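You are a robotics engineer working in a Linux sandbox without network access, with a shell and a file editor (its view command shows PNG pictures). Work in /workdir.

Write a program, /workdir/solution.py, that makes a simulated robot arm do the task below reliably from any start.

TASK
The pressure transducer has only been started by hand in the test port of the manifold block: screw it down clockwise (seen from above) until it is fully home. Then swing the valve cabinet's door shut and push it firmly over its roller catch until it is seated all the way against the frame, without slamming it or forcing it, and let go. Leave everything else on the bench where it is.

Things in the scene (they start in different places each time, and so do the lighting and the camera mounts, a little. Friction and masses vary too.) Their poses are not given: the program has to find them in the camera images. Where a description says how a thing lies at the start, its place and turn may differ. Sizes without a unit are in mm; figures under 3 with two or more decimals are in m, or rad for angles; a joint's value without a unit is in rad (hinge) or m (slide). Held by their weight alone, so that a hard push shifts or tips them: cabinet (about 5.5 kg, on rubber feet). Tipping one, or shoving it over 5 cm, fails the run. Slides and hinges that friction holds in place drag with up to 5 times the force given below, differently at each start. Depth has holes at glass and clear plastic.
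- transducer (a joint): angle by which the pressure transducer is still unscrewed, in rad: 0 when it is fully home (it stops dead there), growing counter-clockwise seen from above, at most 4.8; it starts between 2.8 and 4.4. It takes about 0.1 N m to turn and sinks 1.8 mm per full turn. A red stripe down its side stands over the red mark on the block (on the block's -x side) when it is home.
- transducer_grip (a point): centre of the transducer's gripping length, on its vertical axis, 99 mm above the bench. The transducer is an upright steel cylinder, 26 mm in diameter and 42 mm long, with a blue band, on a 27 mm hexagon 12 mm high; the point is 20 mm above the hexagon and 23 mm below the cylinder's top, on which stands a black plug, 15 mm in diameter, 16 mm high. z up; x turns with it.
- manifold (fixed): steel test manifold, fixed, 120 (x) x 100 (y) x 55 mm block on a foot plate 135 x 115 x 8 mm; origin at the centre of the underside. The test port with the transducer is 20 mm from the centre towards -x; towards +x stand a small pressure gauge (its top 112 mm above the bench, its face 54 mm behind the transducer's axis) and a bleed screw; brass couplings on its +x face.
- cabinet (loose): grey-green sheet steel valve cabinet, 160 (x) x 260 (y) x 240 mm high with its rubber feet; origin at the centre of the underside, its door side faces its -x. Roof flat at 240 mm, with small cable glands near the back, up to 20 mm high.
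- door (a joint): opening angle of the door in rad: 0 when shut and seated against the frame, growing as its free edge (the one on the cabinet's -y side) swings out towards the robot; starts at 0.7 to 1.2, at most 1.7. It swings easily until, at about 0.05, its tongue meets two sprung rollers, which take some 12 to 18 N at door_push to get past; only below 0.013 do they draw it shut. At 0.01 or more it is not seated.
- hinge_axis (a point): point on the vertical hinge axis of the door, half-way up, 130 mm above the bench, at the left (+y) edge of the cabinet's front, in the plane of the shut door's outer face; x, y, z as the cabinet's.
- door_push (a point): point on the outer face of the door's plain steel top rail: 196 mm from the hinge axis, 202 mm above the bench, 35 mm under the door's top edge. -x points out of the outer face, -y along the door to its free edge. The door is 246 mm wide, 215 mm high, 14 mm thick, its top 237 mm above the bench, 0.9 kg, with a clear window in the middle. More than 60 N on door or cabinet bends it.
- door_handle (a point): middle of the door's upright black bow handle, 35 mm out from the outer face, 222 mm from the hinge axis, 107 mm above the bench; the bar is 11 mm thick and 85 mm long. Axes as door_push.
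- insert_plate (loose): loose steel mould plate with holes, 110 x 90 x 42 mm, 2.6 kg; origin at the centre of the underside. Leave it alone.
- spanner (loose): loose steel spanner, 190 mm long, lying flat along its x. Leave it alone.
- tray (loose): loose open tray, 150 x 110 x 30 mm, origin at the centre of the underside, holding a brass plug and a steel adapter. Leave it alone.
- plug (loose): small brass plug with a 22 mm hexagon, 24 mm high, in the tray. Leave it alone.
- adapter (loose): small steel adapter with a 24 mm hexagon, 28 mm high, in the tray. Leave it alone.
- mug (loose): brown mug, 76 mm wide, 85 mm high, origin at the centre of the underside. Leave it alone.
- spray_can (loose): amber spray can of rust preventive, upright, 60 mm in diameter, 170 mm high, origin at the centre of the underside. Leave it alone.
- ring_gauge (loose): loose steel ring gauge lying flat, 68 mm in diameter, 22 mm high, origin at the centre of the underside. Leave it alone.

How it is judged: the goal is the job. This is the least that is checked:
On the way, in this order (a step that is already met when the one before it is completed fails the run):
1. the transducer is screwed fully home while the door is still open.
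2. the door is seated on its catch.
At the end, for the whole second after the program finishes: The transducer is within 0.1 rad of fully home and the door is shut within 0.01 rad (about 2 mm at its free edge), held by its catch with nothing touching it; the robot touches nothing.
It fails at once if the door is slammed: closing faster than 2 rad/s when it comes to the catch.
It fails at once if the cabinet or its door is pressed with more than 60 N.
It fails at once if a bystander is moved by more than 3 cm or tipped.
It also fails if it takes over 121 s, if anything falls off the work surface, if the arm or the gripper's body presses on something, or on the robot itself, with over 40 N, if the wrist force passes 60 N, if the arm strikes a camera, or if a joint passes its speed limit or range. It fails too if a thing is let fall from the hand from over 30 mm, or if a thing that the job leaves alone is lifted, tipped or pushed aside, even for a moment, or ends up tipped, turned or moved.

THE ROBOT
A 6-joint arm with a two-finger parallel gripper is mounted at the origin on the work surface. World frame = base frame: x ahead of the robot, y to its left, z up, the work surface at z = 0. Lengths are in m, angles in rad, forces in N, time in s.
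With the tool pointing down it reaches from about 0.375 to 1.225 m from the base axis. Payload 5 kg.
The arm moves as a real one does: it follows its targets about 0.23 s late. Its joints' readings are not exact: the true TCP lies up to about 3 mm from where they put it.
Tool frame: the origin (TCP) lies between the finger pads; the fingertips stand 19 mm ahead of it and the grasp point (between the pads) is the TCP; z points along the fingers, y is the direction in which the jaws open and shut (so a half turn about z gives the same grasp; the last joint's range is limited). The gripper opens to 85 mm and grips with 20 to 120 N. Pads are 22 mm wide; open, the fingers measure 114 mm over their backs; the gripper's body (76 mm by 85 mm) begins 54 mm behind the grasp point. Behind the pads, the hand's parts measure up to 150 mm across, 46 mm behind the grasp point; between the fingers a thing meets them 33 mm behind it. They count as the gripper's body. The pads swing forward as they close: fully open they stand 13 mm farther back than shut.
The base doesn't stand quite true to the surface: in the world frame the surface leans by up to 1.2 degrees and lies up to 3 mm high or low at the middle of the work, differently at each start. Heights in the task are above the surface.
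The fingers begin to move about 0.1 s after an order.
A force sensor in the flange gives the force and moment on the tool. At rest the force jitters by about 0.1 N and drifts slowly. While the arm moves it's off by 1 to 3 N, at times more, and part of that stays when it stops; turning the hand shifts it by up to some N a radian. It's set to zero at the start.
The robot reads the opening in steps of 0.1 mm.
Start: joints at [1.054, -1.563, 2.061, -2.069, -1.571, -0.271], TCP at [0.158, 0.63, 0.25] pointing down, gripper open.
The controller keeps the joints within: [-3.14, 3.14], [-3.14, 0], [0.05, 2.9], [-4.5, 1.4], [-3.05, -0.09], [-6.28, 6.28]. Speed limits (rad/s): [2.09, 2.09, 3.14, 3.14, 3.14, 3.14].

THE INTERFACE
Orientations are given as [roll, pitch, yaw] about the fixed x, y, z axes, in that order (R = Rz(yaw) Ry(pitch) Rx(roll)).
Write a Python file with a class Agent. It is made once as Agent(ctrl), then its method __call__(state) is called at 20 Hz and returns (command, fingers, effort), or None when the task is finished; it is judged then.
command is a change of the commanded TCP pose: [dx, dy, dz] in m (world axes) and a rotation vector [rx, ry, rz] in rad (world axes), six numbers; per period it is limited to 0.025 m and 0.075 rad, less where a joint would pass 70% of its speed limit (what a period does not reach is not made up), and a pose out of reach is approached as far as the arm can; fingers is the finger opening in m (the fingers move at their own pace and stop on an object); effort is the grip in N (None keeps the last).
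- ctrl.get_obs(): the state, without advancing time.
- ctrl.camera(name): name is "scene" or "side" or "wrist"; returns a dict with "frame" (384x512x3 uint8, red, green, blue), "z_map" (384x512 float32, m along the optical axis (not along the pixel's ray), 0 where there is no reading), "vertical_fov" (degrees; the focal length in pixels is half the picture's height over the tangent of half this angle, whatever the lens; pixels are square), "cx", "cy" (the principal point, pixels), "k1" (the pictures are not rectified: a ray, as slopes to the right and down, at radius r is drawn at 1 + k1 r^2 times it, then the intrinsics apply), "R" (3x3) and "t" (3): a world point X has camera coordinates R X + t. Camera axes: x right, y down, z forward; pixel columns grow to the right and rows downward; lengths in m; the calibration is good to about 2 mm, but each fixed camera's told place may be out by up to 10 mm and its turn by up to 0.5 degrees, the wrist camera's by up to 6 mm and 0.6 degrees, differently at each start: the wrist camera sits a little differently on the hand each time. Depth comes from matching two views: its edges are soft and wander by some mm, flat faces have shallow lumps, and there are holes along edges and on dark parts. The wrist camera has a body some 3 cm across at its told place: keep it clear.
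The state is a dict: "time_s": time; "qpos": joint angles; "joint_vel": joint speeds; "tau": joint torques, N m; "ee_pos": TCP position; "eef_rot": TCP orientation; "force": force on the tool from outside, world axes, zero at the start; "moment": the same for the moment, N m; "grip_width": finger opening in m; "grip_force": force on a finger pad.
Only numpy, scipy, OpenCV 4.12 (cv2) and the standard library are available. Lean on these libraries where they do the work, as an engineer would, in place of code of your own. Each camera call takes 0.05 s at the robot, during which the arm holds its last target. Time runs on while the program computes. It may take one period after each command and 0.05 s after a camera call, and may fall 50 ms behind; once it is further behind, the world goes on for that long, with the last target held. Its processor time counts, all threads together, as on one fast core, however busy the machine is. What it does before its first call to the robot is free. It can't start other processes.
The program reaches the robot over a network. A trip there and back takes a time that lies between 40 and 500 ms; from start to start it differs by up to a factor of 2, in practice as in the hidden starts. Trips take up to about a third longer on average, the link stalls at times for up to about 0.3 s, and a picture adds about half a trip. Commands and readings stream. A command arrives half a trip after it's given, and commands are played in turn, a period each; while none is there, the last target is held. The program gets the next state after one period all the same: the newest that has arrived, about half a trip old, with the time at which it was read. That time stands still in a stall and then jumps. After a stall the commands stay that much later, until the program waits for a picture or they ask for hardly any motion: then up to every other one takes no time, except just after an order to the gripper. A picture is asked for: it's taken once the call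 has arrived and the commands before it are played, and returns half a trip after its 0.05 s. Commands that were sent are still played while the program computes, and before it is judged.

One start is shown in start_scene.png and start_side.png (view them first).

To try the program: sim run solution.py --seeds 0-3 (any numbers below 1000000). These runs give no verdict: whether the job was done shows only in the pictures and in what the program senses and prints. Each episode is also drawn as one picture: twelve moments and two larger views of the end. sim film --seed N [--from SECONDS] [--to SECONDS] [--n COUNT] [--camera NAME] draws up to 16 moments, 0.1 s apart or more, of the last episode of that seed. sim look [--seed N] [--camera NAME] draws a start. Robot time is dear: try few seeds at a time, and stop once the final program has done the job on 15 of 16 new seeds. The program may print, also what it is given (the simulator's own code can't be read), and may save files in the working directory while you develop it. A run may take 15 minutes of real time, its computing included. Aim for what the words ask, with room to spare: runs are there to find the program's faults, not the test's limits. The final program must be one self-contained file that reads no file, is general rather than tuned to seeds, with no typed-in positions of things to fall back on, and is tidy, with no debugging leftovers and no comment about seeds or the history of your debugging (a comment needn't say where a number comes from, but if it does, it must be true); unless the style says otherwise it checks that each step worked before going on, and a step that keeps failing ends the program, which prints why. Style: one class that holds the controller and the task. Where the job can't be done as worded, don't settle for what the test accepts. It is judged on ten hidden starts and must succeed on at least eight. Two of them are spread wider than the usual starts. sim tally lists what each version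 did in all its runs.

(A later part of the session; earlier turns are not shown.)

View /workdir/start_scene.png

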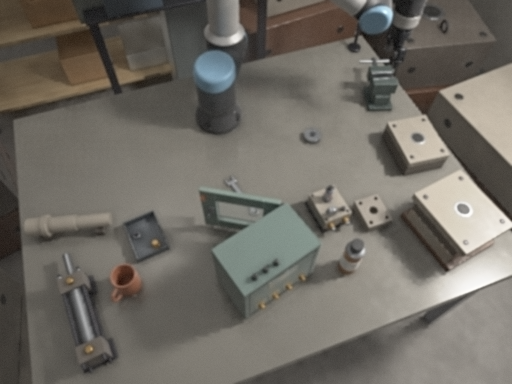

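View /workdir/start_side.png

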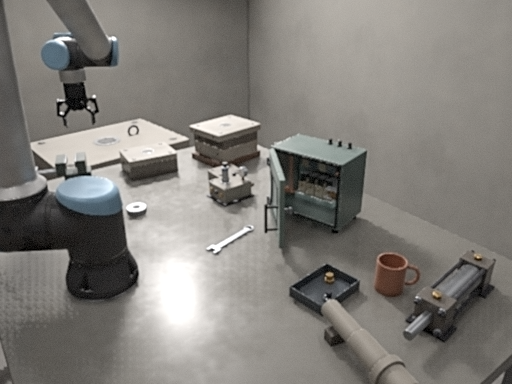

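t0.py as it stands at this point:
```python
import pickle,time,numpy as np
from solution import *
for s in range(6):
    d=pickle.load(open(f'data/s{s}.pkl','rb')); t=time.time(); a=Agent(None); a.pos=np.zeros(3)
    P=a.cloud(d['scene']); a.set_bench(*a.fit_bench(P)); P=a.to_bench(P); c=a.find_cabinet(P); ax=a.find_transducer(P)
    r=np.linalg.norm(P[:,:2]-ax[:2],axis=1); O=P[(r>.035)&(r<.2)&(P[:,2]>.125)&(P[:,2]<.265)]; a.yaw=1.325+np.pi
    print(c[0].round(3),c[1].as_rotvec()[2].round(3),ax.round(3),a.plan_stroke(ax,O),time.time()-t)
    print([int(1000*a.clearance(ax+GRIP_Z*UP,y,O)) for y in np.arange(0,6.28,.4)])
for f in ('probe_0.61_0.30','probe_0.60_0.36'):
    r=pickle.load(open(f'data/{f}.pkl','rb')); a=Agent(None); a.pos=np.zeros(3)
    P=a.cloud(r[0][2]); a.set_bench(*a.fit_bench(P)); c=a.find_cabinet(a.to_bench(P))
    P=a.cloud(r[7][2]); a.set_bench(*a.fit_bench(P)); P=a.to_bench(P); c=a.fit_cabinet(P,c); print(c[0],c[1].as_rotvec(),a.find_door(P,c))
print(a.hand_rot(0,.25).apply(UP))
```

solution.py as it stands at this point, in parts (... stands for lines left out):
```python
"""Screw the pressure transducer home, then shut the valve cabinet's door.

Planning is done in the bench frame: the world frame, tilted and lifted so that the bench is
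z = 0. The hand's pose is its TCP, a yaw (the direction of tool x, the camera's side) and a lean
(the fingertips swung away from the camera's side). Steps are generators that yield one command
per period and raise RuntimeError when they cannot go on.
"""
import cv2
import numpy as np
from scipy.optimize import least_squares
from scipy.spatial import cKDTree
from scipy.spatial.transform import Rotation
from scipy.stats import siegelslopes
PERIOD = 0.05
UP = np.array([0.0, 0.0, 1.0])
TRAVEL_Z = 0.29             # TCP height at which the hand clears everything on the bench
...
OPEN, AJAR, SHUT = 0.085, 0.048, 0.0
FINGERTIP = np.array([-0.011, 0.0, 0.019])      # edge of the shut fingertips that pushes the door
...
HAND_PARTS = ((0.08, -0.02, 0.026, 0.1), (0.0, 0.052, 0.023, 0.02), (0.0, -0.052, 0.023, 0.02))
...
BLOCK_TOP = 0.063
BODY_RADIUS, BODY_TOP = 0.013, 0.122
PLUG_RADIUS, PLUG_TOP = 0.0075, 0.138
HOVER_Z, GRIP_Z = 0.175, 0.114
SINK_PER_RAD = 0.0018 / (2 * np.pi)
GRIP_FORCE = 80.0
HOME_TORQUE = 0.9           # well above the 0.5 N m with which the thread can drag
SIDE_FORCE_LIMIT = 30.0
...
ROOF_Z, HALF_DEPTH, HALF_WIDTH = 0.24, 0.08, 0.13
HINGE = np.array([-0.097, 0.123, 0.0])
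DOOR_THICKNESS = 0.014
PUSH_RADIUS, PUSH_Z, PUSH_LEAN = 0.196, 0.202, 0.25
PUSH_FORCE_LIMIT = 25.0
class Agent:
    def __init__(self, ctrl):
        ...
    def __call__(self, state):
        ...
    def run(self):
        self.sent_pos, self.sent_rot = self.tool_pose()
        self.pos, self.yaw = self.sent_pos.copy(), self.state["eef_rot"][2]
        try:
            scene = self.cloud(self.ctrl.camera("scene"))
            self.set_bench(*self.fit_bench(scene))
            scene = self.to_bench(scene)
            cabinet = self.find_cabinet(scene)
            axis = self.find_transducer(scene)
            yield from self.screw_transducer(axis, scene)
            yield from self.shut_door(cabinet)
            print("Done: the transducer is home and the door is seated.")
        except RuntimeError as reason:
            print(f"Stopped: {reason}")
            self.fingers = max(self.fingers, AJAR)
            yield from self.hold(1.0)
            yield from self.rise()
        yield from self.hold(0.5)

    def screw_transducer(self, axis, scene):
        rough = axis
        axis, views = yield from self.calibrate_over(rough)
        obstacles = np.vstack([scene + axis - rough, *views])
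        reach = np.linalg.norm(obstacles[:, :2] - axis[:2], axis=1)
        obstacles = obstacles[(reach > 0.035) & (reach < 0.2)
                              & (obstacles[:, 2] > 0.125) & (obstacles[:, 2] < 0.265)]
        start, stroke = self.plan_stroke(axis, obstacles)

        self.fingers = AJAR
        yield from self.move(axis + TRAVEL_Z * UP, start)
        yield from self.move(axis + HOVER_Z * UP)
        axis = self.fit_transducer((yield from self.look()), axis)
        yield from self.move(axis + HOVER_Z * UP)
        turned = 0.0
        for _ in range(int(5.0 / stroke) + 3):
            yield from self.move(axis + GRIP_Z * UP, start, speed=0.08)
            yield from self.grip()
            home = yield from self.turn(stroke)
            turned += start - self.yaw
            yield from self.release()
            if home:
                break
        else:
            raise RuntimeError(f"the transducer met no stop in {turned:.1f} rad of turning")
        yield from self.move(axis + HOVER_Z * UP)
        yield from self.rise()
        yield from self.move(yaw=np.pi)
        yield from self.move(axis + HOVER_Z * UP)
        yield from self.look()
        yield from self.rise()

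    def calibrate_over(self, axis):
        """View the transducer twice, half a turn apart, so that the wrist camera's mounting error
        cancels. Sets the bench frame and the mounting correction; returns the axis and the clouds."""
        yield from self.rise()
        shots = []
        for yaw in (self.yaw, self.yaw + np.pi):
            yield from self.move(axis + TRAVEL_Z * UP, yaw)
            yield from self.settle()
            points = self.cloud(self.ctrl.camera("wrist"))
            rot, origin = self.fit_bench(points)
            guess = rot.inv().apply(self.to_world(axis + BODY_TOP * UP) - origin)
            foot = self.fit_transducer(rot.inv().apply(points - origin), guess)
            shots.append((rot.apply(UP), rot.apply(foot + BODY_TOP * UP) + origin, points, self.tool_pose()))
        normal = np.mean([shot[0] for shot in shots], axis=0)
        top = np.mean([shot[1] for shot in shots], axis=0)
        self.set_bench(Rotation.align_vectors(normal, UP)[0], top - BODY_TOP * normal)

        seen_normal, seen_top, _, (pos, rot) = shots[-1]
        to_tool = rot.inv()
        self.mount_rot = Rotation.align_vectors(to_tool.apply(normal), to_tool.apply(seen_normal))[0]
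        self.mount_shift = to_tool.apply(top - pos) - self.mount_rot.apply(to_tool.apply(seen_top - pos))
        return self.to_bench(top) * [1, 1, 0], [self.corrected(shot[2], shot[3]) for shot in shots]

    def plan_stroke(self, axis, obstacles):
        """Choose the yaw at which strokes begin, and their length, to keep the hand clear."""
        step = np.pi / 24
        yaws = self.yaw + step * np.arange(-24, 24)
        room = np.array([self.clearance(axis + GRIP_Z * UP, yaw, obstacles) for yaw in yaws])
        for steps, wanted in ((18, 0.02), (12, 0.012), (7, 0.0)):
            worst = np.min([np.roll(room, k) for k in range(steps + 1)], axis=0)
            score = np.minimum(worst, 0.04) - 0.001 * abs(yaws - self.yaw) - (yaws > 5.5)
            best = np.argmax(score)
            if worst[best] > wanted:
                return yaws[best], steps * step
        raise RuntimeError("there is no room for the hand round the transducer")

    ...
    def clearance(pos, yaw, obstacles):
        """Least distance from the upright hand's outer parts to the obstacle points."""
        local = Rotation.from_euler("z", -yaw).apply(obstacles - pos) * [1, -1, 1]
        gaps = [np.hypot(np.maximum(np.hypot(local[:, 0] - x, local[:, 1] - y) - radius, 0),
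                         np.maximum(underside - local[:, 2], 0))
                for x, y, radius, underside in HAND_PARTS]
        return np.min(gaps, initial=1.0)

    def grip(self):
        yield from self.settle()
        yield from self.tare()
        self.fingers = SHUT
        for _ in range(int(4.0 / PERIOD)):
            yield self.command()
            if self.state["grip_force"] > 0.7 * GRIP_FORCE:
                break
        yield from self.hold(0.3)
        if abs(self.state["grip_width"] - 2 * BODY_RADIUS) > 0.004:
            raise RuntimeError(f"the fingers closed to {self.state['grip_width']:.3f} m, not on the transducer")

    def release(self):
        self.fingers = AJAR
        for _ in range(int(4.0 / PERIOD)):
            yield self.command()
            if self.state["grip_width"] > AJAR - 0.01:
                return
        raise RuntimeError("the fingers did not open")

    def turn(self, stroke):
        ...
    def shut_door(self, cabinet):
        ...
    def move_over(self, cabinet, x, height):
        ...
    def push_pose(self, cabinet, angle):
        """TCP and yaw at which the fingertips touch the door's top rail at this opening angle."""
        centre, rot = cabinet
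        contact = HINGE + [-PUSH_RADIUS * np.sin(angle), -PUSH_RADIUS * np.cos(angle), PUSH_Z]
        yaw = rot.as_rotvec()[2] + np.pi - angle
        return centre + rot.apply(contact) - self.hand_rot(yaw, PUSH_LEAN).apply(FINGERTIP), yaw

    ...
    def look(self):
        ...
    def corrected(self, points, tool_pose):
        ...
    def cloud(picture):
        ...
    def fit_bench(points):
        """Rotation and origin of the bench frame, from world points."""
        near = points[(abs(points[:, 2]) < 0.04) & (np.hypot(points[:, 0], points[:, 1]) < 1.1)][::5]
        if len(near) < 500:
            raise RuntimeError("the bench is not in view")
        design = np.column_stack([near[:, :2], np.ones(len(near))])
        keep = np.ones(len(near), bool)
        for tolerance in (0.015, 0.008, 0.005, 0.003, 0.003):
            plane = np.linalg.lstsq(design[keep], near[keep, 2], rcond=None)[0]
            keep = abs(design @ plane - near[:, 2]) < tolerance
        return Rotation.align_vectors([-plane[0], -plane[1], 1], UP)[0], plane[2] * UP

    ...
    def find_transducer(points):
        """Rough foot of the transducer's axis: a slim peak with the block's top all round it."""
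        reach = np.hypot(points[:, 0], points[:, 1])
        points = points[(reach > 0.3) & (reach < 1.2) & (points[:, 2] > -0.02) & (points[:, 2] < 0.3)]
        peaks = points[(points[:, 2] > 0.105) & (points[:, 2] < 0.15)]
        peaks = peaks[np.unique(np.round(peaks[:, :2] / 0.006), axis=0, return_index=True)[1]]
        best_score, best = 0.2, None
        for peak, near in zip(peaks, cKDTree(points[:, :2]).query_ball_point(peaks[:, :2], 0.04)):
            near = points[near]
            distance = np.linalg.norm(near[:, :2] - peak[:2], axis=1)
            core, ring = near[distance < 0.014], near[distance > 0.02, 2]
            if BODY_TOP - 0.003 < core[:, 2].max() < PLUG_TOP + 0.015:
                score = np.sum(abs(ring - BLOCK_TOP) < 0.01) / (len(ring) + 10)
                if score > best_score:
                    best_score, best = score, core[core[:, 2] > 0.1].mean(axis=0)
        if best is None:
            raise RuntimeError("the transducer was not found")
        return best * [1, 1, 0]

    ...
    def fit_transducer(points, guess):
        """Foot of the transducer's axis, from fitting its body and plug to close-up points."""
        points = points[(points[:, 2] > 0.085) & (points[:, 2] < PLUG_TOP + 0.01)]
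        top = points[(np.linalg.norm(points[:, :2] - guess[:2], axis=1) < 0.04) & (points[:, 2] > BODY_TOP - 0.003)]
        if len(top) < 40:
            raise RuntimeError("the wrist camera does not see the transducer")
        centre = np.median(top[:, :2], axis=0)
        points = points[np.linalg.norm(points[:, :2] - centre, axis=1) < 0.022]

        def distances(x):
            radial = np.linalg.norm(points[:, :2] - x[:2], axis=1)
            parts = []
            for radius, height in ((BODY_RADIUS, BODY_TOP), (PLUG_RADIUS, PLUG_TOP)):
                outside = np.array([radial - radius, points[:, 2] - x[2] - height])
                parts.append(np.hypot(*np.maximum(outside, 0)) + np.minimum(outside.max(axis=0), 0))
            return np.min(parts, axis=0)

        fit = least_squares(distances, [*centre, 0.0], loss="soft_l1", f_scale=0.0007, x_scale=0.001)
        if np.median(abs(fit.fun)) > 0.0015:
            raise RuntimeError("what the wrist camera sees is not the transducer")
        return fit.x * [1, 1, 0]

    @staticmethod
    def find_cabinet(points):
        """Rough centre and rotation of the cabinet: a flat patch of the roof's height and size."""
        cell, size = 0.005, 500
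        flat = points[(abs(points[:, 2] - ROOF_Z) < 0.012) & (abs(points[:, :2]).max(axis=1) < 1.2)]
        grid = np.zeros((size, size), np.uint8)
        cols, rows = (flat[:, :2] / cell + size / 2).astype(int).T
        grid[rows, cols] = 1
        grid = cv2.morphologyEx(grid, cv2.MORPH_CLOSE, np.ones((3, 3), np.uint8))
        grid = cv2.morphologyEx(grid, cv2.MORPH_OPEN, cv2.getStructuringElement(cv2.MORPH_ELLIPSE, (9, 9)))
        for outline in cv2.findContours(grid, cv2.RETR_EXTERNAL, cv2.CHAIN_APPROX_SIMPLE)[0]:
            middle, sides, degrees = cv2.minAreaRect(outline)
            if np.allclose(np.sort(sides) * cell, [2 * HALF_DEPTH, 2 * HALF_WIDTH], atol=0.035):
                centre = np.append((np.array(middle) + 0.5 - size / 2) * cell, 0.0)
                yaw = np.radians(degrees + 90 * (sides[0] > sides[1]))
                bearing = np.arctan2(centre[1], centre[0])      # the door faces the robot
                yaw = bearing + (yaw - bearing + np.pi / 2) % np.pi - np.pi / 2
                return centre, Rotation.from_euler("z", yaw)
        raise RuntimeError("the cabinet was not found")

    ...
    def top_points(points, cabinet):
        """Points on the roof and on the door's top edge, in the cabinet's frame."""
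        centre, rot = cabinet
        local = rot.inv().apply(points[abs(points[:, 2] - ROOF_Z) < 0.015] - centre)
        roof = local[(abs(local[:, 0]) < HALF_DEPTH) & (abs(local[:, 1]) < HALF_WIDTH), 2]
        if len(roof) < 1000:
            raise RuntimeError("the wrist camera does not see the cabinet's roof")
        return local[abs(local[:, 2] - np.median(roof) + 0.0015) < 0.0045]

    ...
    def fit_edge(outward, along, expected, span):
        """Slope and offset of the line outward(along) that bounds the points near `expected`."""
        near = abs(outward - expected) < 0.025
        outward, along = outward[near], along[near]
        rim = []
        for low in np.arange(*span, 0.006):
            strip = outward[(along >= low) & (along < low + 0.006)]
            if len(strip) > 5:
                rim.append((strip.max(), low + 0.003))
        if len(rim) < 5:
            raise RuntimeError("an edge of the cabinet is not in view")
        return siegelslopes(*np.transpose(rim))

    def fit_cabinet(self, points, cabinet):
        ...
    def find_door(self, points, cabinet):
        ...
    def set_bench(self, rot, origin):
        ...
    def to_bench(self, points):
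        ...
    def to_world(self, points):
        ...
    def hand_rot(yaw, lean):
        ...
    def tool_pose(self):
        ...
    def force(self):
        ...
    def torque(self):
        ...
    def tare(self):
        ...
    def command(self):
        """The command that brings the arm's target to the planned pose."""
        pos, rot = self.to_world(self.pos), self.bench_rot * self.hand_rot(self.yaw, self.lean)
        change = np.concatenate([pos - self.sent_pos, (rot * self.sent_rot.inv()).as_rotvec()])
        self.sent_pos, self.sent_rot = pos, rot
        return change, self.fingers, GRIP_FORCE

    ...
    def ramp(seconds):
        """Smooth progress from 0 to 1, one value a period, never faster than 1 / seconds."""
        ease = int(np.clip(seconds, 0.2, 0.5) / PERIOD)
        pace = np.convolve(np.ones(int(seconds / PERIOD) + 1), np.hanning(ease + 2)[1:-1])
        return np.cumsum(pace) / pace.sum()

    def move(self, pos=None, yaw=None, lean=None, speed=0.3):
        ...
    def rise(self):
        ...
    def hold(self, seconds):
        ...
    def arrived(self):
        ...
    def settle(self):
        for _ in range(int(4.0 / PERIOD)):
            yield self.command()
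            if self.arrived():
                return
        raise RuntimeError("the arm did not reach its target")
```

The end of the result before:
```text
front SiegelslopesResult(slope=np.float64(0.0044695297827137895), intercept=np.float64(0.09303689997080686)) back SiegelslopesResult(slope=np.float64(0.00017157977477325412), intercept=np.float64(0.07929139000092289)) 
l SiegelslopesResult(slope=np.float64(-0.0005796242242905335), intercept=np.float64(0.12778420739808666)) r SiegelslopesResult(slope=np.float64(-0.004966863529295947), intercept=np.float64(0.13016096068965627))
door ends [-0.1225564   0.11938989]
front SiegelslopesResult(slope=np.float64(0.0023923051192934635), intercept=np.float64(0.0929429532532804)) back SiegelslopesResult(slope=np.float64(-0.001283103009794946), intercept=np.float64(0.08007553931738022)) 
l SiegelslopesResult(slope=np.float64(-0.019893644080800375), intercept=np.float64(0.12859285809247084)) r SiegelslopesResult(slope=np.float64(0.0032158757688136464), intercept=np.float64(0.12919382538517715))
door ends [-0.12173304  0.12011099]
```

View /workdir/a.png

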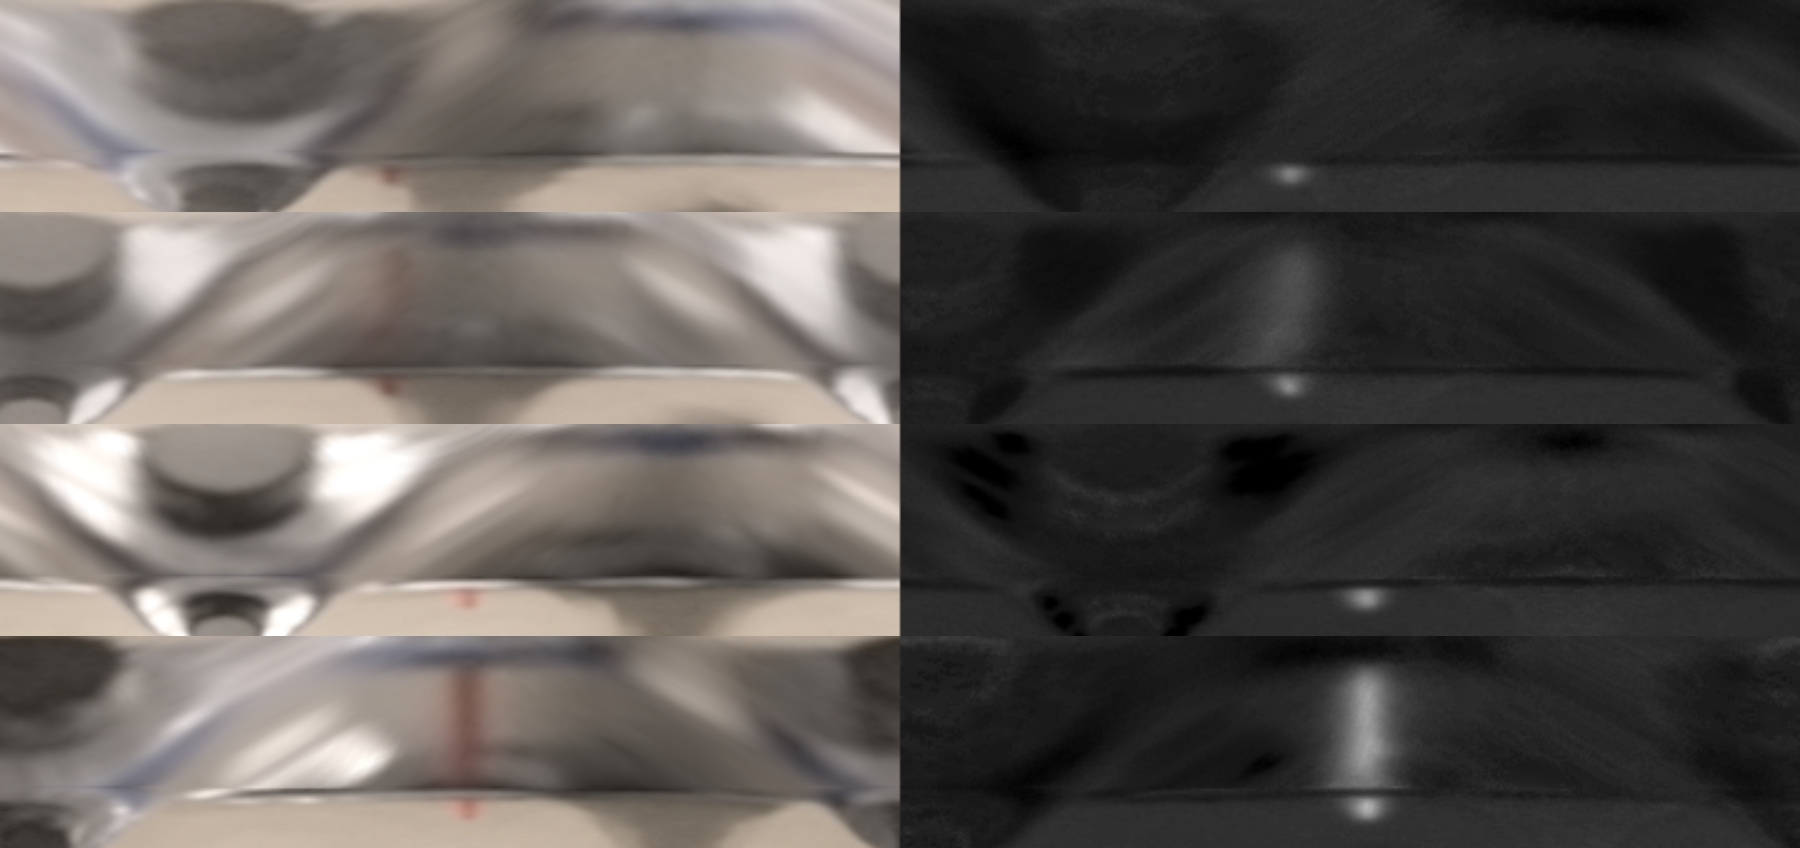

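```bash
cd /workdir; cat > solution.py <<'E'
"""Screw the pressure transducer home, then shut the valve cabinet's door.

Planning is done in the bench frame: the world frame, tilted and lifted so that the bench is
z = 0. The hand's pose is its TCP, a yaw (the direction of tool x, the camera's side) and a lean
(the fingertips swung away from the camera's side). Steps are generators that yield one command
per period and raise RuntimeError when they cannot go on.
"""
import cv2
import numpy as np
from scipy.ndimage import gaussian_filter1d, median_filter
from scipy.optimize import least_squares
from scipy.spatial import cKDTree
from scipy.spatial.transform import Rotation
from scipy.stats import siegelslopes

PERIOD = 0.05
ATTEMPTS = 3
UP = np.array([0.0, 0.0, 1.0])
TRAVEL_Z = 0.29             # TCP height at which the hand clears everything on the bench
BUMP_FORCE = 30.0           # more than this is a collision, not the force sensor's drift

# The hand.
OPEN, AJAR, SHUT = 0.085, 0.048, 0.0
MAX_YAW = 5.5               # yaws within a turn below this keep the last joint in its range
CAMERA_BEARING = 0.24       # the wrist camera stands this far counter-clockwise of the yaw
FINGERTIP = np.array([-0.011, 0.0, 0.019])      # edge of the shut fingertips that pushes the door
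# Camera and knuckles, which sweep round with the yaw: tool x, tool y, radius, underside above the TCP.
HAND_PARTS = ((0.08, -0.02, 0.026, 0.1), (0.0, 0.052, 0.023, 0.02), (0.0, -0.052, 0.023, 0.02))

# The transducer.
BLOCK_TOP = 0.063
BODY_RADIUS, BODY_TOP = 0.013, 0.122
PLUG_RADIUS, PLUG_TOP = 0.0075, 0.138
HOVER_Z, GRIP_Z = 0.175, 0.114      # gripping high keeps the plug clear of the hand's palm
MAX_UNSCREWED = 4.8
SINK_PER_RAD = 0.0018 / (2 * np.pi)
GRIP_FORCE = 80.0
TURN_RATE = 0.7
HOME_TORQUE = 1.0           # twice the most with which the thread drags
HOME_TOLERANCE = 0.1

# The cabinet, in its own frame.
ROOF_Z, HALF_DEPTH, HALF_WIDTH = 0.24, 0.08, 0.13
FRONT, BACK = -1, 1
HINGE = np.array([-0.094, 0.123, 0.0])
DOOR_THICKNESS = 0.014
PUSH_RADIUS, PUSH_Z, PUSH_LEAN = 0.196, 0.202, 0.25
BEFORE_CATCH, SEATED = 0.09, 0.01   # door angles
SWING_RATE = 0.35
PUSH_FORCE_LIMIT = 28.0


class Agent:
    def __init__(self, ctrl):
        self.ctrl = ctrl
        self.state = None
        self.bench_rot, self.bench_origin = Rotation.identity(), np.zeros(3)
        self.mount_rot, self.mount_shift = Rotation.identity(), np.zeros(3)
        self.pos, self.yaw, self.lean = None, 0.0, 0.0
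        self.sent_pos, self.sent_rot = None, None
        self.fingers = OPEN
        self.force_zero, self.moment_zero = np.zeros(3), np.zeros(3)
        self.script = self.run()

    def __call__(self, state):
        self.state = state
        return next(self.script, None)

    def run(self):
        self.sent_pos, self.sent_rot = self.tool_pose()
        self.pos, self.yaw = self.sent_pos.copy(), self.state["eef_rot"][2]
        try:
            scene = self.cloud(self.ctrl.camera("scene"))
            self.set_bench(*self.fit_bench(scene))
            scene = self.to_bench(scene)
            cabinet = self.find_cabinet(scene)
            yield from self.rise()
            axis, obstacles = yield from self.locate_transducer(scene, cabinet)
            yield from self.screw_transducer(axis, obstacles)
            yield from self.shut_door(cabinet)
            print("Done: the transducer is home and the door is seated.")
        except RuntimeError as reason:
            print(f"Stopped: {reason}.")
            self.fingers = max(self.fingers, AJAR)
            yield from self.hold(1.0)
            yield from self.rise()
        yield from self.hold(0.5)

    # ------------------------------------------------------------------ the transducer

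    def locate_transducer(self, scene, cabinet):
        """Return the foot of the transducer's axis and the points of tall things round it."""
        try:
            rough = self.find_transducer(scene)
            axis, views = yield from self.calibrate_over(rough)
            views.append(scene + axis - rough)
        except RuntimeError as reason:
            print(f"Searching with the wrist camera, as {reason}.")
            survey = yield from self.look_at_cabinet(cabinet, [-0.02, 0.25, 0.5])
            axis, views = yield from self.calibrate_over(self.find_transducer(survey))
            views += [scene, survey]
        points = np.vstack(views)
        reach = np.linalg.norm(points[:, :2] - axis[:2], axis=1)
        return axis, points[(reach > 0.035) & (reach < 0.2) & (points[:, 2] > 0.125) & (points[:, 2] < 0.265)]

    def calibrate_over(self, axis):
        """View the transducer twice, half a turn apart, so that the wrist camera's mounting error
        cancels. Sets the bench frame and the mounting correction; returns the axis and both clouds."""
        normals, tops, shots = [], [], []
        for yaw in (self.yaw, self.wrap_yaw(self.yaw + np.pi)):
            yield from self.move(axis + TRAVEL_Z * UP, yaw)
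            yield from self.settle()
            picture = self.ctrl.camera("wrist")
            points = self.cloud(picture)
            rot, origin = self.fit_bench(points)
            foot = self.fit_transducer(rot.inv().apply(points - origin), axis)
            normals.append(rot.apply(UP))
            tops.append(rot.apply(foot + BODY_TOP * UP) + origin)
            shots.append((picture, self.tool_pose()))
        normal, top = np.mean(normals, axis=0), np.mean(tops, axis=0)
        self.set_bench(Rotation.align_vectors(normal, UP)[0], top - BODY_TOP * normal)

        pos, rot = self.tool_pose()
        in_tool = rot.inv().apply
        self.mount_rot = Rotation.align_vectors(in_tool(normal), in_tool(normals[-1]))[0]
        self.mount_shift = in_tool(top - pos) - self.mount_rot.apply(in_tool(tops[-1] - pos))
        return self.to_bench(top) * [1, 1, 0], [self.cloud(self.corrected(*shot)) for shot in shots]

    def screw_transducer(self, axis, obstacles):
        """Screw it to its stop and confirm that by the stripe or, if that is illegible, by a second try."""
        start, stroke = self.plan_stroke(axis, obstacles)
        stops, mark = 0, None
        for _ in range(ATTEMPTS):
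            self.fingers = AJAR
            yield from self.move(axis + TRAVEL_Z * UP, start)
            yield from self.move(axis + HOVER_Z * UP)
            picture = yield from self.look()
            axis = self.fit_transducer(self.cloud(picture), axis)
            yield from self.move(axis + HOVER_Z * UP)
            if (yield from self.run_down(axis, start, stroke)):
                stops += 1
                mark = self.find_mark(picture, axis) if mark is None else mark
                offset = yield from self.read_stripe(axis, mark, obstacles)
                if stops > 1 if offset is None else abs(offset) < HOME_TOLERANCE * stops:
                    return
                trouble = "its stripe is illegible" if offset is None else f"its stripe is {offset:.2f} rad off"
            else:
                trouble = "the hand binds on it"
                yield from self.rise()
            print(f"The transducer is not confirmed home: {trouble}.")
        raise RuntimeError(f"the transducer could not be screwed home: {trouble}")

    def plan_stroke(self, axis, obstacles):
        """Choose the yaw at which strokes begin, and their length, to keep the hand clear."""
        step = np.pi / 24
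        yaws = self.wrap_yaw(self.yaw + step * np.arange(48))
        room = np.array([self.clearance(axis + GRIP_Z * UP, yaw, obstacles) for yaw in yaws])
        for steps, wanted in ((18, 0.02), (12, 0.01), (8, 0.0)):
            worst = np.min([np.roll(room, k) for k in range(steps + 1)], axis=0)
            if worst.max() > wanted:
                score = np.minimum(worst, 0.04) - 0.001 * abs(yaws - self.yaw) - (worst <= wanted)
                return yaws[np.argmax(score)], steps * step
        raise RuntimeError("there is no room for the hand round the transducer")

    @staticmethod
    def clearance(pos, yaw, obstacles):
        """Least distance from the upright hand's outer parts to the obstacle points."""
        local = Rotation.from_euler("z", -yaw).apply(obstacles - pos) * [1, -1, 1]
        gaps = [np.hypot(np.maximum(np.hypot(local[:, 0] - x, local[:, 1] - y) - radius, 0),
                         np.maximum(underside - local[:, 2], 0))
                for x, y, radius, underside in HAND_PARTS]
        return np.min(gaps, initial=1.0)

    def run_down(self, axis, start, stroke):
        """Grip, turn and let go, stroke after stroke. True at the stop, False if the hand binds."""
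        for _ in range(int(MAX_UNSCREWED / stroke) + 2):
            yield from self.move(axis + GRIP_Z * UP, start, speed=0.08)
            yield from self.grip()
            outcome = yield from self.turn(stroke)
            yield from self.release()
            if outcome != "free":
                return outcome == "stop"
        raise RuntimeError("the transducer meets no stop, however far the hand turns")

    def grip(self):
        yield from self.settle()
        yield from self.tare()
        self.fingers = SHUT
        yield from self.wait_for(lambda: self.state["grip_force"] > 0.7 * GRIP_FORCE, "the fingers hold nothing")
        yield from self.hold(0.2)
        if abs(self.state["grip_width"] - 2 * BODY_RADIUS) > 0.005:
            raise RuntimeError(f"the fingers closed to {self.state['grip_width']:.3f} m, not on the transducer")

    def release(self):
        self.fingers = AJAR
        yield from self.wait_for(lambda: self.state["grip_width"] > AJAR - 0.01, "the fingers did not open")

    def turn(self, stroke):
        """Turn clockwise by up to `stroke`. At the stop the pads slip, which limits the torque."""
        start, z = self.yaw, self.pos[2]
        shares = self.ramp(stroke / TURN_RATE)
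        for share in np.append(shares, np.ones(int(3.0 / PERIOD))):
            if self.torque() > HOME_TORQUE:
                yield from self.hold(0.8)
                return "stop"
            if np.linalg.norm(self.force()) > BUMP_FORCE:
                return "bind"
            if self.yaw < start - 0.99 * stroke and self.arrived():
                return "free"
            self.yaw = start - share * stroke
            self.pos[2] = z - share * stroke * SINK_PER_RAD
            yield self.command()
        return "bind"

    def read_stripe(self, axis, mark, obstacles):
        """View the transducer from the mark's side, as low as there is room for, and rise again.
        Returns the angle from the mark to the stripe, None if they cannot be made out."""
        yaw = self.wrap_yaw(mark - CAMERA_BEARING)
        sweep = np.linspace(self.yaw, yaw, 24)
        height = next((z for z in (HOVER_Z, 0.21, 0.25)
                       if min(self.clearance(axis + z * UP, y, obstacles) for y in sweep) > 0.02), TRAVEL_Z)
        yield from self.move(axis + height * UP, speed=0.15)
        yield from self.move(yaw=yaw)
        picture = yield from self.look()
        yield from self.rise()
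        return self.stripe_offset(picture, self.fit_transducer(self.cloud(picture), axis))

    # ------------------------------------------------------------------ the door

    def shut_door(self, cabinet):
        points = yield from self.look_at_cabinet(cabinet, [-0.03, -0.02, 0.47])
        cabinet = self.fit_cabinet(points, cabinet, FRONT)
        angle = self.find_door(points, cabinet)
        for _ in range(ATTEMPTS):
            yield from self.swing_door(cabinet, angle)
            yield from self.press_door(cabinet)
            points = yield from self.look_at_cabinet(cabinet, [0.03, -0.02, 0.38])
            cabinet = self.fit_cabinet(points, cabinet, BACK)
            angle = self.find_door(points, cabinet)
            if angle < SEATED:
                return
            print(f"The door is still {angle:.3f} rad open.")
        raise RuntimeError("the door will not seat on its catch")

    def look_at_cabinet(self, cabinet, viewpoint):
        """The wrist camera's points, with the TCP at `viewpoint` in the cabinet's frame."""
        centre, rot = cabinet
        self.fingers = OPEN
        yield from self.move(centre + rot.apply(viewpoint), rot.as_rotvec()[2] + np.pi, 0.0)
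        return self.cloud((yield from self.look()))

    @classmethod
    def push_pose(cls, cabinet, angle):
        """TCP and yaw at which the fingertips touch the door's top rail at this opening angle."""
        centre, rot = cabinet
        contact = HINGE + [-PUSH_RADIUS * np.sin(angle), -PUSH_RADIUS * np.cos(angle), PUSH_Z]
        yaw = rot.as_rotvec()[2] + np.pi - angle
        return centre + rot.apply(contact) - cls.hand_rot(yaw, PUSH_LEAN).apply(FINGERTIP), yaw

    def swing_door(self, cabinet, angle):
        """Lower the shut fingers outside the door and walk it round to just before the catch."""
        self.fingers = SHUT
        start = angle + 0.16
        pos, yaw = self.push_pose(cabinet, start)
        yield from self.move(pos + 0.08 * UP, yaw, PUSH_LEAN)
        yield from self.move(pos, speed=0.1)
        yield from self.tare()
        for share in self.ramp((start - BEFORE_CATCH) / SWING_RATE):
            if np.linalg.norm(self.force()) > BUMP_FORCE:
                yield from self.move(*self.push_pose(cabinet, start), speed=0.1)
                raise RuntimeError("something blocks the door")
            self.pos, self.yaw = self.push_pose(cabinet, start + share * (BEFORE_CATCH - start))
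            yield self.command()
        yield from self.settle()

    def press_door(self, cabinet):
        """Press the door over its catch, then back off. The force rises at the rollers, falls once
        they draw the door in and rises again at the frame. Readings come late, so the end is a creep."""
        inward = cabinet[1].apply([1, 0, 0])
        yield from self.tare()
        gap, peak, valley = BEFORE_CATCH * PUSH_RADIUS, 0.0, np.inf
        while gap > -0.01:
            force = -self.force() @ inward
            peak = max(peak, force)
            if peak > 8.0 and force < 0.4 * peak:
                valley = min(valley, force)
            if force > min(valley + 4.0, PUSH_FORCE_LIMIT):
                break
            gap -= PERIOD * (0.004 if gap > 0.006 and peak < 4.0 else 0.001)
            self.pos = self.push_pose(cabinet, gap / PUSH_RADIUS)[0]
            yield self.command()
        yield from self.hold(0.3)
        yield from self.move(self.pos - 0.03 * inward, speed=0.04)
        yield from self.rise()

    # ------------------------------------------------------------------ perception

    def look(self):
        """Come to rest and take a wrist picture whose pose is given in the bench frame."""
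        yield from self.settle()
        return self.corrected(self.ctrl.camera("wrist"), self.tool_pose())

    def corrected(self, picture, tool_pose):
        """A wrist picture with its pose corrected for the mounting error and put in the bench frame."""
        pos, rot = tool_pose
        eye = rot.inv().apply(-picture["R"].T @ picture["t"] - pos)
        eye = self.to_bench(rot.apply(self.mount_rot.apply(eye) + self.mount_shift) + pos)
        turn = picture["R"] @ (rot * self.mount_rot.inv() * rot.inv() * self.bench_rot).as_matrix()
        return {**picture, "R": turn, "t": -turn @ eye}

    @staticmethod
    def lens(picture):
        """Camera matrix and distortion, as OpenCV takes them."""
        focal = picture["z_map"].shape[0] / 2 / np.tan(np.radians(picture["vertical_fov"]) / 2)
        return (np.array([[focal, 0, picture["cx"]], [0, focal, picture["cy"]], [0, 0, 1]]),
                np.array([picture["k1"], 0, 0, 0]))

    @classmethod
    def cloud(cls, picture):
        """The points of a depth picture, without those smeared across depth edges."""
        depth = picture["z_map"]
        kernel = np.ones((3, 3), np.uint8)
        spread = cv2.dilate(depth, kernel) - cv2.erode(np.where(depth > 0, depth, np.float32(99)), kernel)
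        rows, cols = np.nonzero((depth > 0) & (spread < 0.05 * depth))
        pixels = np.column_stack([cols, rows]).astype(float)[:, None]
        slopes = cv2.undistortPoints(pixels, *cls.lens(picture))[:, 0]
        rays = np.column_stack([slopes, np.ones(len(slopes))])
        return (rays * depth[rows, cols, None] - picture["t"]) @ picture["R"]

    @staticmethod
    def fit_bench(points):
        """Rotation and origin of the bench frame, from world points."""
        near = points[(abs(points[:, 2]) < 0.04) & (np.hypot(points[:, 0], points[:, 1]) < 1.1)][::5]
        if len(near) < 500:
            raise RuntimeError("the bench is not in view")
        design = np.column_stack([near[:, :2], np.ones(len(near))])
        keep = np.ones(len(near), bool)
        for tolerance in (0.015, 0.008, 0.005, 0.003, 0.003):
            plane = np.linalg.lstsq(design[keep], near[keep, 2], rcond=None)[0]
            keep = abs(design @ plane - near[:, 2]) < tolerance
        return Rotation.align_vectors([-plane[0], -plane[1], 1], UP)[0], plane[2] * UP

    @staticmethod
    def find_transducer(points):
        """Rough foot of the transducer's axis: a slim peak with the block's top all round it."""
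        reach = np.hypot(points[:, 0], points[:, 1])
        points = points[(reach > 0.3) & (reach < 1.2) & (points[:, 2] > -0.02) & (points[:, 2] < 0.3)]
        peaks = points[(points[:, 2] > 0.105) & (points[:, 2] < 0.15)]
        peaks = peaks[np.unique(np.round(peaks[:, :2] / 0.006), axis=0, return_index=True)[1]]
        best_score, best = 0.3, None
        for peak, near in zip(peaks, cKDTree(points[:, :2]).query_ball_point(peaks[:, :2], 0.04)):
            near = points[near]
            distance = np.linalg.norm(near[:, :2] - peak[:2], axis=1)
            core, ring = near[distance < 0.014], near[distance > 0.02, 2]
            if BODY_TOP - 0.003 < core[:, 2].max() < PLUG_TOP + 0.015:
                score = np.sum(abs(ring - BLOCK_TOP) < 0.01) / (len(ring) + 10)
                if score > best_score:
                    best_score, best = score, core[core[:, 2] > 0.1].mean(axis=0)
        if best is None:
            raise RuntimeError("the transducer was not found")
        return best * [1, 1, 0]

    @staticmethod
    def fit_transducer(points, guess):
        """Foot of the transducer's axis, from fitting its body and plug to close-up points."""
        points = points[(points[:, 2] > 0.085) & (points[:, 2] < PLUG_TOP + 0.008)]
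        top = points[(np.linalg.norm(points[:, :2] - guess[:2], axis=1) < 0.04) & (points[:, 2] > BODY_TOP - 0.003)]
        if len(top) > 0:
            centre = np.median(top[:, :2], axis=0)
            points = points[np.linalg.norm(points[:, :2] - centre, axis=1) < 0.022]
        if min(len(top), len(points)) < 40:
            raise RuntimeError("the wrist camera does not see the transducer")

        def distances(foot):
            radial = np.linalg.norm(points[:, :2] - foot[:2], axis=1)
            parts = []
            for radius, height in ((BODY_RADIUS, BODY_TOP), (PLUG_RADIUS, PLUG_TOP)):
                outside = np.array([radial - radius, points[:, 2] - foot[2] - height])
                parts.append(np.hypot(*np.maximum(outside, 0)) + np.minimum(outside.max(axis=0), 0))
            return np.min(parts, axis=0)

        fit = least_squares(distances, [*centre, 0.0], loss="soft_l1", f_scale=0.0007, x_scale=0.001)
        if np.median(abs(fit.fun)) > 0.0015:
            raise RuntimeError("what the wrist camera sees is not the transducer")
        return fit.x * [1, 1, 0]

    @classmethod
    def red_line(cls, picture, axis, radii, heights, half_view):
        """Bearing about the axis of a thin red line that runs through these radii and heights,
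        within `half_view` of the camera's own bearing; None if there is no such line."""
        eye = -picture["R"].T @ picture["t"] - axis
        bearings = np.arctan2(eye[1], eye[0]) + np.arange(-half_view, half_view, 0.01)
        radii, heights = np.linspace(*radii, 16)[:, None], np.linspace(*heights, 16)[:, None]
        grid = axis + np.dstack(np.broadcast_arrays(radii * np.cos(bearings), radii * np.sin(bearings), heights))
        pixels = cv2.projectPoints(grid.reshape(-1, 3), cv2.Rodrigues(picture["R"])[0], picture["t"],
                                   *cls.lens(picture))[0].reshape(16, -1, 2).astype(np.float32)
        colour = cv2.remap(picture["frame"].astype(np.float32), pixels, None, cv2.INTER_LINEAR)
        redness = np.mean((colour[..., 0] - colour[..., 1]) / (colour.mean(axis=2) + 20), axis=0)
        contrast = gaussian_filter1d(redness, 5) - median_filter(redness, 121, mode="reflect")
        return bearings[np.argmax(contrast)] if contrast.max() > 0.03 else None

    def find_mark(self, picture, axis):
        """Bearing of the red mark on the block; if it does not show, it is behind the transducer."""
        mark = self.red_line(picture, axis, (0.019, 0.025), (BLOCK_TOP, BLOCK_TOP), np.pi)
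        eye = -picture["R"].T @ picture["t"] - axis
        return np.arctan2(-eye[1], -eye[0]) if mark is None else mark

    def stripe_offset(self, picture, axis):
        mark = self.red_line(picture, axis, (0.019, 0.025), (BLOCK_TOP, BLOCK_TOP), 1.2)
        stripe = self.red_line(picture, axis, (BODY_RADIUS, BODY_RADIUS), (0.084, 0.106), 1.2)
        return None if mark is None or stripe is None else stripe - mark

    @staticmethod
    def find_cabinet(points):
        """Rough centre and rotation of the cabinet: a flat patch of the roof's height and size."""
        cell, size = 0.005, 500
        flat = points[(abs(points[:, 2] - ROOF_Z) < 0.012) & (abs(points[:, :2]).max(axis=1) < 1.2)]
        grid = np.zeros((size, size), np.uint8)
        cols, rows = (flat[:, :2] / cell + size / 2).astype(int).T
        grid[rows, cols] = 1
        grid = cv2.morphologyEx(grid, cv2.MORPH_CLOSE, np.ones((3, 3), np.uint8))
        cv2.fillPoly(grid, cv2.findContours(grid, cv2.RETR_EXTERNAL, cv2.CHAIN_APPROX_SIMPLE)[0], 1)
        grid = cv2.morphologyEx(grid, cv2.MORPH_OPEN, cv2.getStructuringElement(cv2.MORPH_ELLIPSE, (9, 9)))
        for outline in cv2.findContours(grid, cv2.RETR_EXTERNAL, cv2.CHAIN_APPROX_SIMPLE)[0]:
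            middle, sides, degrees = cv2.minAreaRect(outline)
            if np.allclose(np.sort(sides) * cell, [2 * HALF_DEPTH, 2 * HALF_WIDTH], atol=0.035):
                centre = np.append((np.array(middle) + 0.5 - size / 2) * cell, 0.0)
                yaw = np.radians(degrees + 90 * (sides[0] > sides[1]))
                bearing = np.arctan2(centre[1], centre[0])      # the door faces the robot
                yaw = bearing + (yaw - bearing + np.pi / 2) % np.pi - np.pi / 2
                return centre, Rotation.from_euler("z", yaw)
        raise RuntimeError("the cabinet was not found")

    @staticmethod
    def top_points(points, cabinet):
        """Points on the roof and on the door's top edge, in the cabinet's frame."""
        centre, rot = cabinet
        local = rot.inv().apply(points[abs(points[:, 2] - ROOF_Z) < 0.015] - centre)
        roof = local[(abs(local[:, 0]) < HALF_DEPTH) & (abs(local[:, 1]) < HALF_WIDTH), 2]
        if len(roof) < 1000:
            raise RuntimeError("the wrist camera does not see the cabinet's roof")
        return local[abs(local[:, 2] - np.median(roof) + 0.0015) < 0.0045]

    @staticmethod
    def fit_edge(outward, along, expected, span):
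        """Slope and offset of the line outward(along) that bounds the points near `expected`."""
        near = abs(outward - expected) < 0.035
        outward, along = outward[near], along[near]
        rim = []
        for low in np.arange(*span, 0.006):
            strip = outward[(along >= low) & (along < low + 0.006)]
            if len(strip) > 5:
                rim.append((strip.max(), low + 0.003))
        if len(rim) < 5:
            raise RuntimeError("an edge of the cabinet is not in view")
        return siegelslopes(*np.transpose(rim))

    def fit_cabinet(self, points, cabinet, edge):
        """Refine the cabinet's pose from its roof's sides and its FRONT (door open) or BACK edge."""
        span = (-0.11, 0.04 if edge == FRONT else 0.12)
        for _ in range(3):
            centre, rot = cabinet
            x, y, _ = self.top_points(points, cabinet).T
            slope, offset = self.fit_edge(edge * x, y, HALF_DEPTH, span)
            left = self.fit_edge(y, x + 0.04, HALF_WIDTH, (-0.025, 0.025))[1]
            right = self.fit_edge(-y, x + 0.04, HALF_WIDTH, (-0.025, 0.025))[1]
            cabinet = (centre + rot.apply([edge * (offset - HALF_DEPTH), (left - right) / 2, 0]),
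                       rot * Rotation.from_euler("z", -edge * np.arctan(slope)))
        return cabinet

    def find_door(self, points, cabinet):
        """Opening angle of the door, from its top edge."""
        x, y, _ = (self.top_points(points, cabinet) - HINGE).T
        radius = np.hypot(x, y)
        on_door = (x < DOOR_THICKNESS - 0.004) & (radius > 0.07) & (radius < 0.24)
        if on_door.sum() < 30:
            raise RuntimeError("the door was not found")
        angle = np.median(np.arctan2(-x, -y)[on_door] + DOOR_THICKNESS / 2 / radius[on_door])
        if angle < BEFORE_CATCH:    # nearly shut, the line of its outer face is the finer measure
            angle = -self.fit_edge(-x, y, 0.0, (-0.235, -0.01))[0]
        return angle

    # ------------------------------------------------------------------ frames and sensing

    def set_bench(self, rot, origin):
        world = self.to_world(self.pos)
        normal = rot.apply(UP)
        self.bench_rot, self.bench_origin = rot, (origin @ normal) * normal
        self.pos = self.to_bench(world)

    def to_bench(self, points):
        return self.bench_rot.inv().apply(points - self.bench_origin)

    def to_world(self, points):
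        return self.bench_rot.apply(points) + self.bench_origin

    @staticmethod
    def hand_rot(yaw, lean):
        return Rotation.from_euler("xyz", [np.pi, lean, yaw])

    @staticmethod
    def wrap_yaw(yaw):
        return MAX_YAW - (MAX_YAW - yaw) % (2 * np.pi)

    def tool_pose(self):
        return np.array(self.state["ee_pos"]), Rotation.from_euler("xyz", self.state["eef_rot"])

    def force(self):
        return self.bench_rot.inv().apply(self.state["force"] - self.force_zero)

    def torque(self):
        return self.bench_rot.inv().apply(self.state["moment"] - self.moment_zero)[2]

    def tare(self):
        readings = []
        for _ in range(4):
            readings.append([self.state["force"], self.state["moment"]])
            yield self.command()
        self.force_zero, self.moment_zero = np.mean(readings, axis=0)

    # ------------------------------------------------------------------ motion

    def command(self):
        """The command that brings the arm's target to the planned pose."""
        pos, rot = self.to_world(self.pos), self.bench_rot * self.hand_rot(self.yaw, self.lean)
        change = np.concatenate([pos - self.sent_pos, (rot * self.sent_rot.inv()).as_rotvec()])
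        self.sent_pos, self.sent_rot = pos, rot
        return change, self.fingers, GRIP_FORCE

    @staticmethod
    def ramp(seconds):
        """Smooth progress from 0 to 1, one value a period, never faster than 1 / seconds."""
        ease = int(np.clip(seconds, 0.2, 0.5) / PERIOD)
        pace = np.convolve(np.ones(int(seconds / PERIOD) + 1), np.hanning(ease + 2)[1:-1])
        return np.cumsum(pace) / pace.sum()

    def move(self, pos=None, yaw=None, lean=None, speed=0.3):
        start = np.array([*self.pos, self.yaw, self.lean])
        goal = np.array([*(self.pos if pos is None else pos),
                         self.yaw if yaw is None else yaw, self.lean if lean is None else lean])
        way = goal - start
        for share in self.ramp(max(np.linalg.norm(way[:3]) / speed, np.linalg.norm(way[3:]) / 1.2)):
            now = start + share * way
            self.pos, self.yaw, self.lean = now[:3], now[3], now[4]
            yield self.command()

    def rise(self):
        yield from self.move(np.append(self.pos[:2], max(self.pos[2], TRAVEL_Z)), speed=0.2)

    def hold(self, seconds):
        for _ in range(round(seconds / PERIOD)):
            yield self.command()

    def wait_for(self, condition, complaint):
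        for _ in range(int(4.0 / PERIOD)):
            yield self.command()
            if condition():
                return
        raise RuntimeError(complaint)

    def arrived(self):
        pos, rot = self.tool_pose()
        return (np.linalg.norm(pos - self.sent_pos) < 0.001 and (rot * self.sent_rot.inv()).magnitude() < 0.005
                and np.max(np.abs(self.state["joint_vel"])) < 0.015)

    def settle(self):
        yield from self.wait_for(self.arrived, "the arm did not reach its target")
E
cat > t1.py <<'E'
import pickle,sys,numpy as np
from solution import *
for f in sys.argv[1:]:
    d=pickle.load(open(f,'rb')); ax=[n[1] for n in d['notes'] if n[0]=='fit_transducer'][2]; cab=[n[1] for n in d['notes'] if n[0]=='find_cabinet'][0]
    print(f)
    for k,p in enumerate(d['pics']):
        if k==0: continue
        a=Agent(None); q=d['pics'][-1]; a.bench_rot,a.bench_origin=q['bench']; a.mount_rot,a.mount_shift=q['mount']; a.state=p['state']
        pic=a.corrected(p['pic'],a.tool_pose()); P=a.cloud(pic)
        if k<5:
            x=a.fit_transducer(P,ax); print(k,x.round(4),a.find_mark(pic,x),a.stripe_offset(pic,x))
        else:
            cab=a.fit_cabinet(P,cab,FRONT if k==5 else BACK); print(k,cab[0].round(4),cab[1].as_rotvec()[2].round(4),a.find_door(P,cab))
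E
python3 t1.py data/run_0.681_-0.172.pkl data/run_0.664_-0.273.pkl; python3 t0.py | cut -c1-130
```

```text
data/run_0.681_-0.172.pkl
1 [0.6087 0.2999 0.    ] 2.723496526172805 None
2 [0.6087 0.2999 0.    ] -3.5535631220613766 None
3 [0.6085 0.2998 0.    ] -3.560809156219404 None
4 [ 0.6086  0.3001 -0.    ] -3.574889186910332 0.029999999999999805
5 [ 0.6793 -0.1727  0.    ] 0.1279 0.85679538446311
6 [ 0.6785 -0.1736  0.    ] 0.1309 -0.006759859891593596
data/run_0.664_-0.273.pkl
1 [0.6137 0.3393 0.    ] 3.290727394142242 None
2 [0.6137 0.3393 0.    ] -3.0269742623755924 None
3 [0.6135 0.339  0.    ] -3.0414086381518155 None
4 [ 0.6136  0.3391 -0.    ] -3.028913610136005 -0.009999999999999787
5 [ 0.6689 -0.2843  0.    ] -0.3931 0.9964957765368114
6 [ 0.6691 -0.2842  0.    ] -0.3875 0.005696587779404071
[ 0.717 -0.089  0.   ] -0.245 [0.572 0.292 0.   ] (np.float64(4.466592653589793), 2.356194490192345) 0.17465543746948242
[129, 117, 105, 113, 127, 136, 124, 122, 130, 118, 111, 116, 121, 108, 113, 122]
[ 0.681 -0.172  0.   ] 0.142 [0.613 0.296 0.   ] (np.float64(4.466592653589793), 2.356194490192345) 0.14371848106384277
[95, 84, 73, 72, 80, 98, 111, 105, 100, 82, 72, 72, 83, 75, 68, 79]
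[ 0.664 -0.273  0.   ] -0.388 [0.608 0.348 0.   ] (np.float64(4.466592653589793), 2.356194490192345) 0.16830706596374512
[72, 71, 65, 68, 87, 87, 72, 67, 72, 72, 82, 80, 69, 77, 71, 67]
[ 0.632 -0.227  0.   ] 0.095 [0.497 0.176 0.   ] (np.float64(4.466592653589793), 2.356194490192345) 0.1497488021850586
[93, 105, 127, 109, 99, 99, 110, 128, 149, 145, 124, 107, 98, 100, 112, 96]
[ 0.692 -0.183  0.   ] -0.298 [0.396 0.246 0.   ] (np.float64(4.466592653589793), 2.356194490192345) 0.13604116439819336
[1000, 1000, 1000, 1000, 1000, 1000, 1000, 1000, 1000, 1000, 1000, 1000, 1000, 1000, 1000, 1000]
[ 0.722 -0.145  0.   ] 0.237 [0.537 0.074 0.   ] (np.float64(3.157595714594045), 2.356194490192345) 0.15508341789245605
[42, 35, 43, 60, 78, 90, 77, 57, 41, 36, 45, 35, 22, 19, 37, 54]
Traceback (most recent call last):
  File "/workdir/t0.py", line 12, in <module>
    P=a.cloud(r[7][2]); a.set_bench(*a.fit_bench(P)); P=a.to_bench(P); c=a.fit_cabinet(P,c); print(c[0],c[1].as_rotvec(),a.find_door(P,c))
                                                                         ~~~~~~~~~~~~~^^^^^
TypeError: Agent.fit_cabinet() missing 1 required positional argument: 'edge'
```

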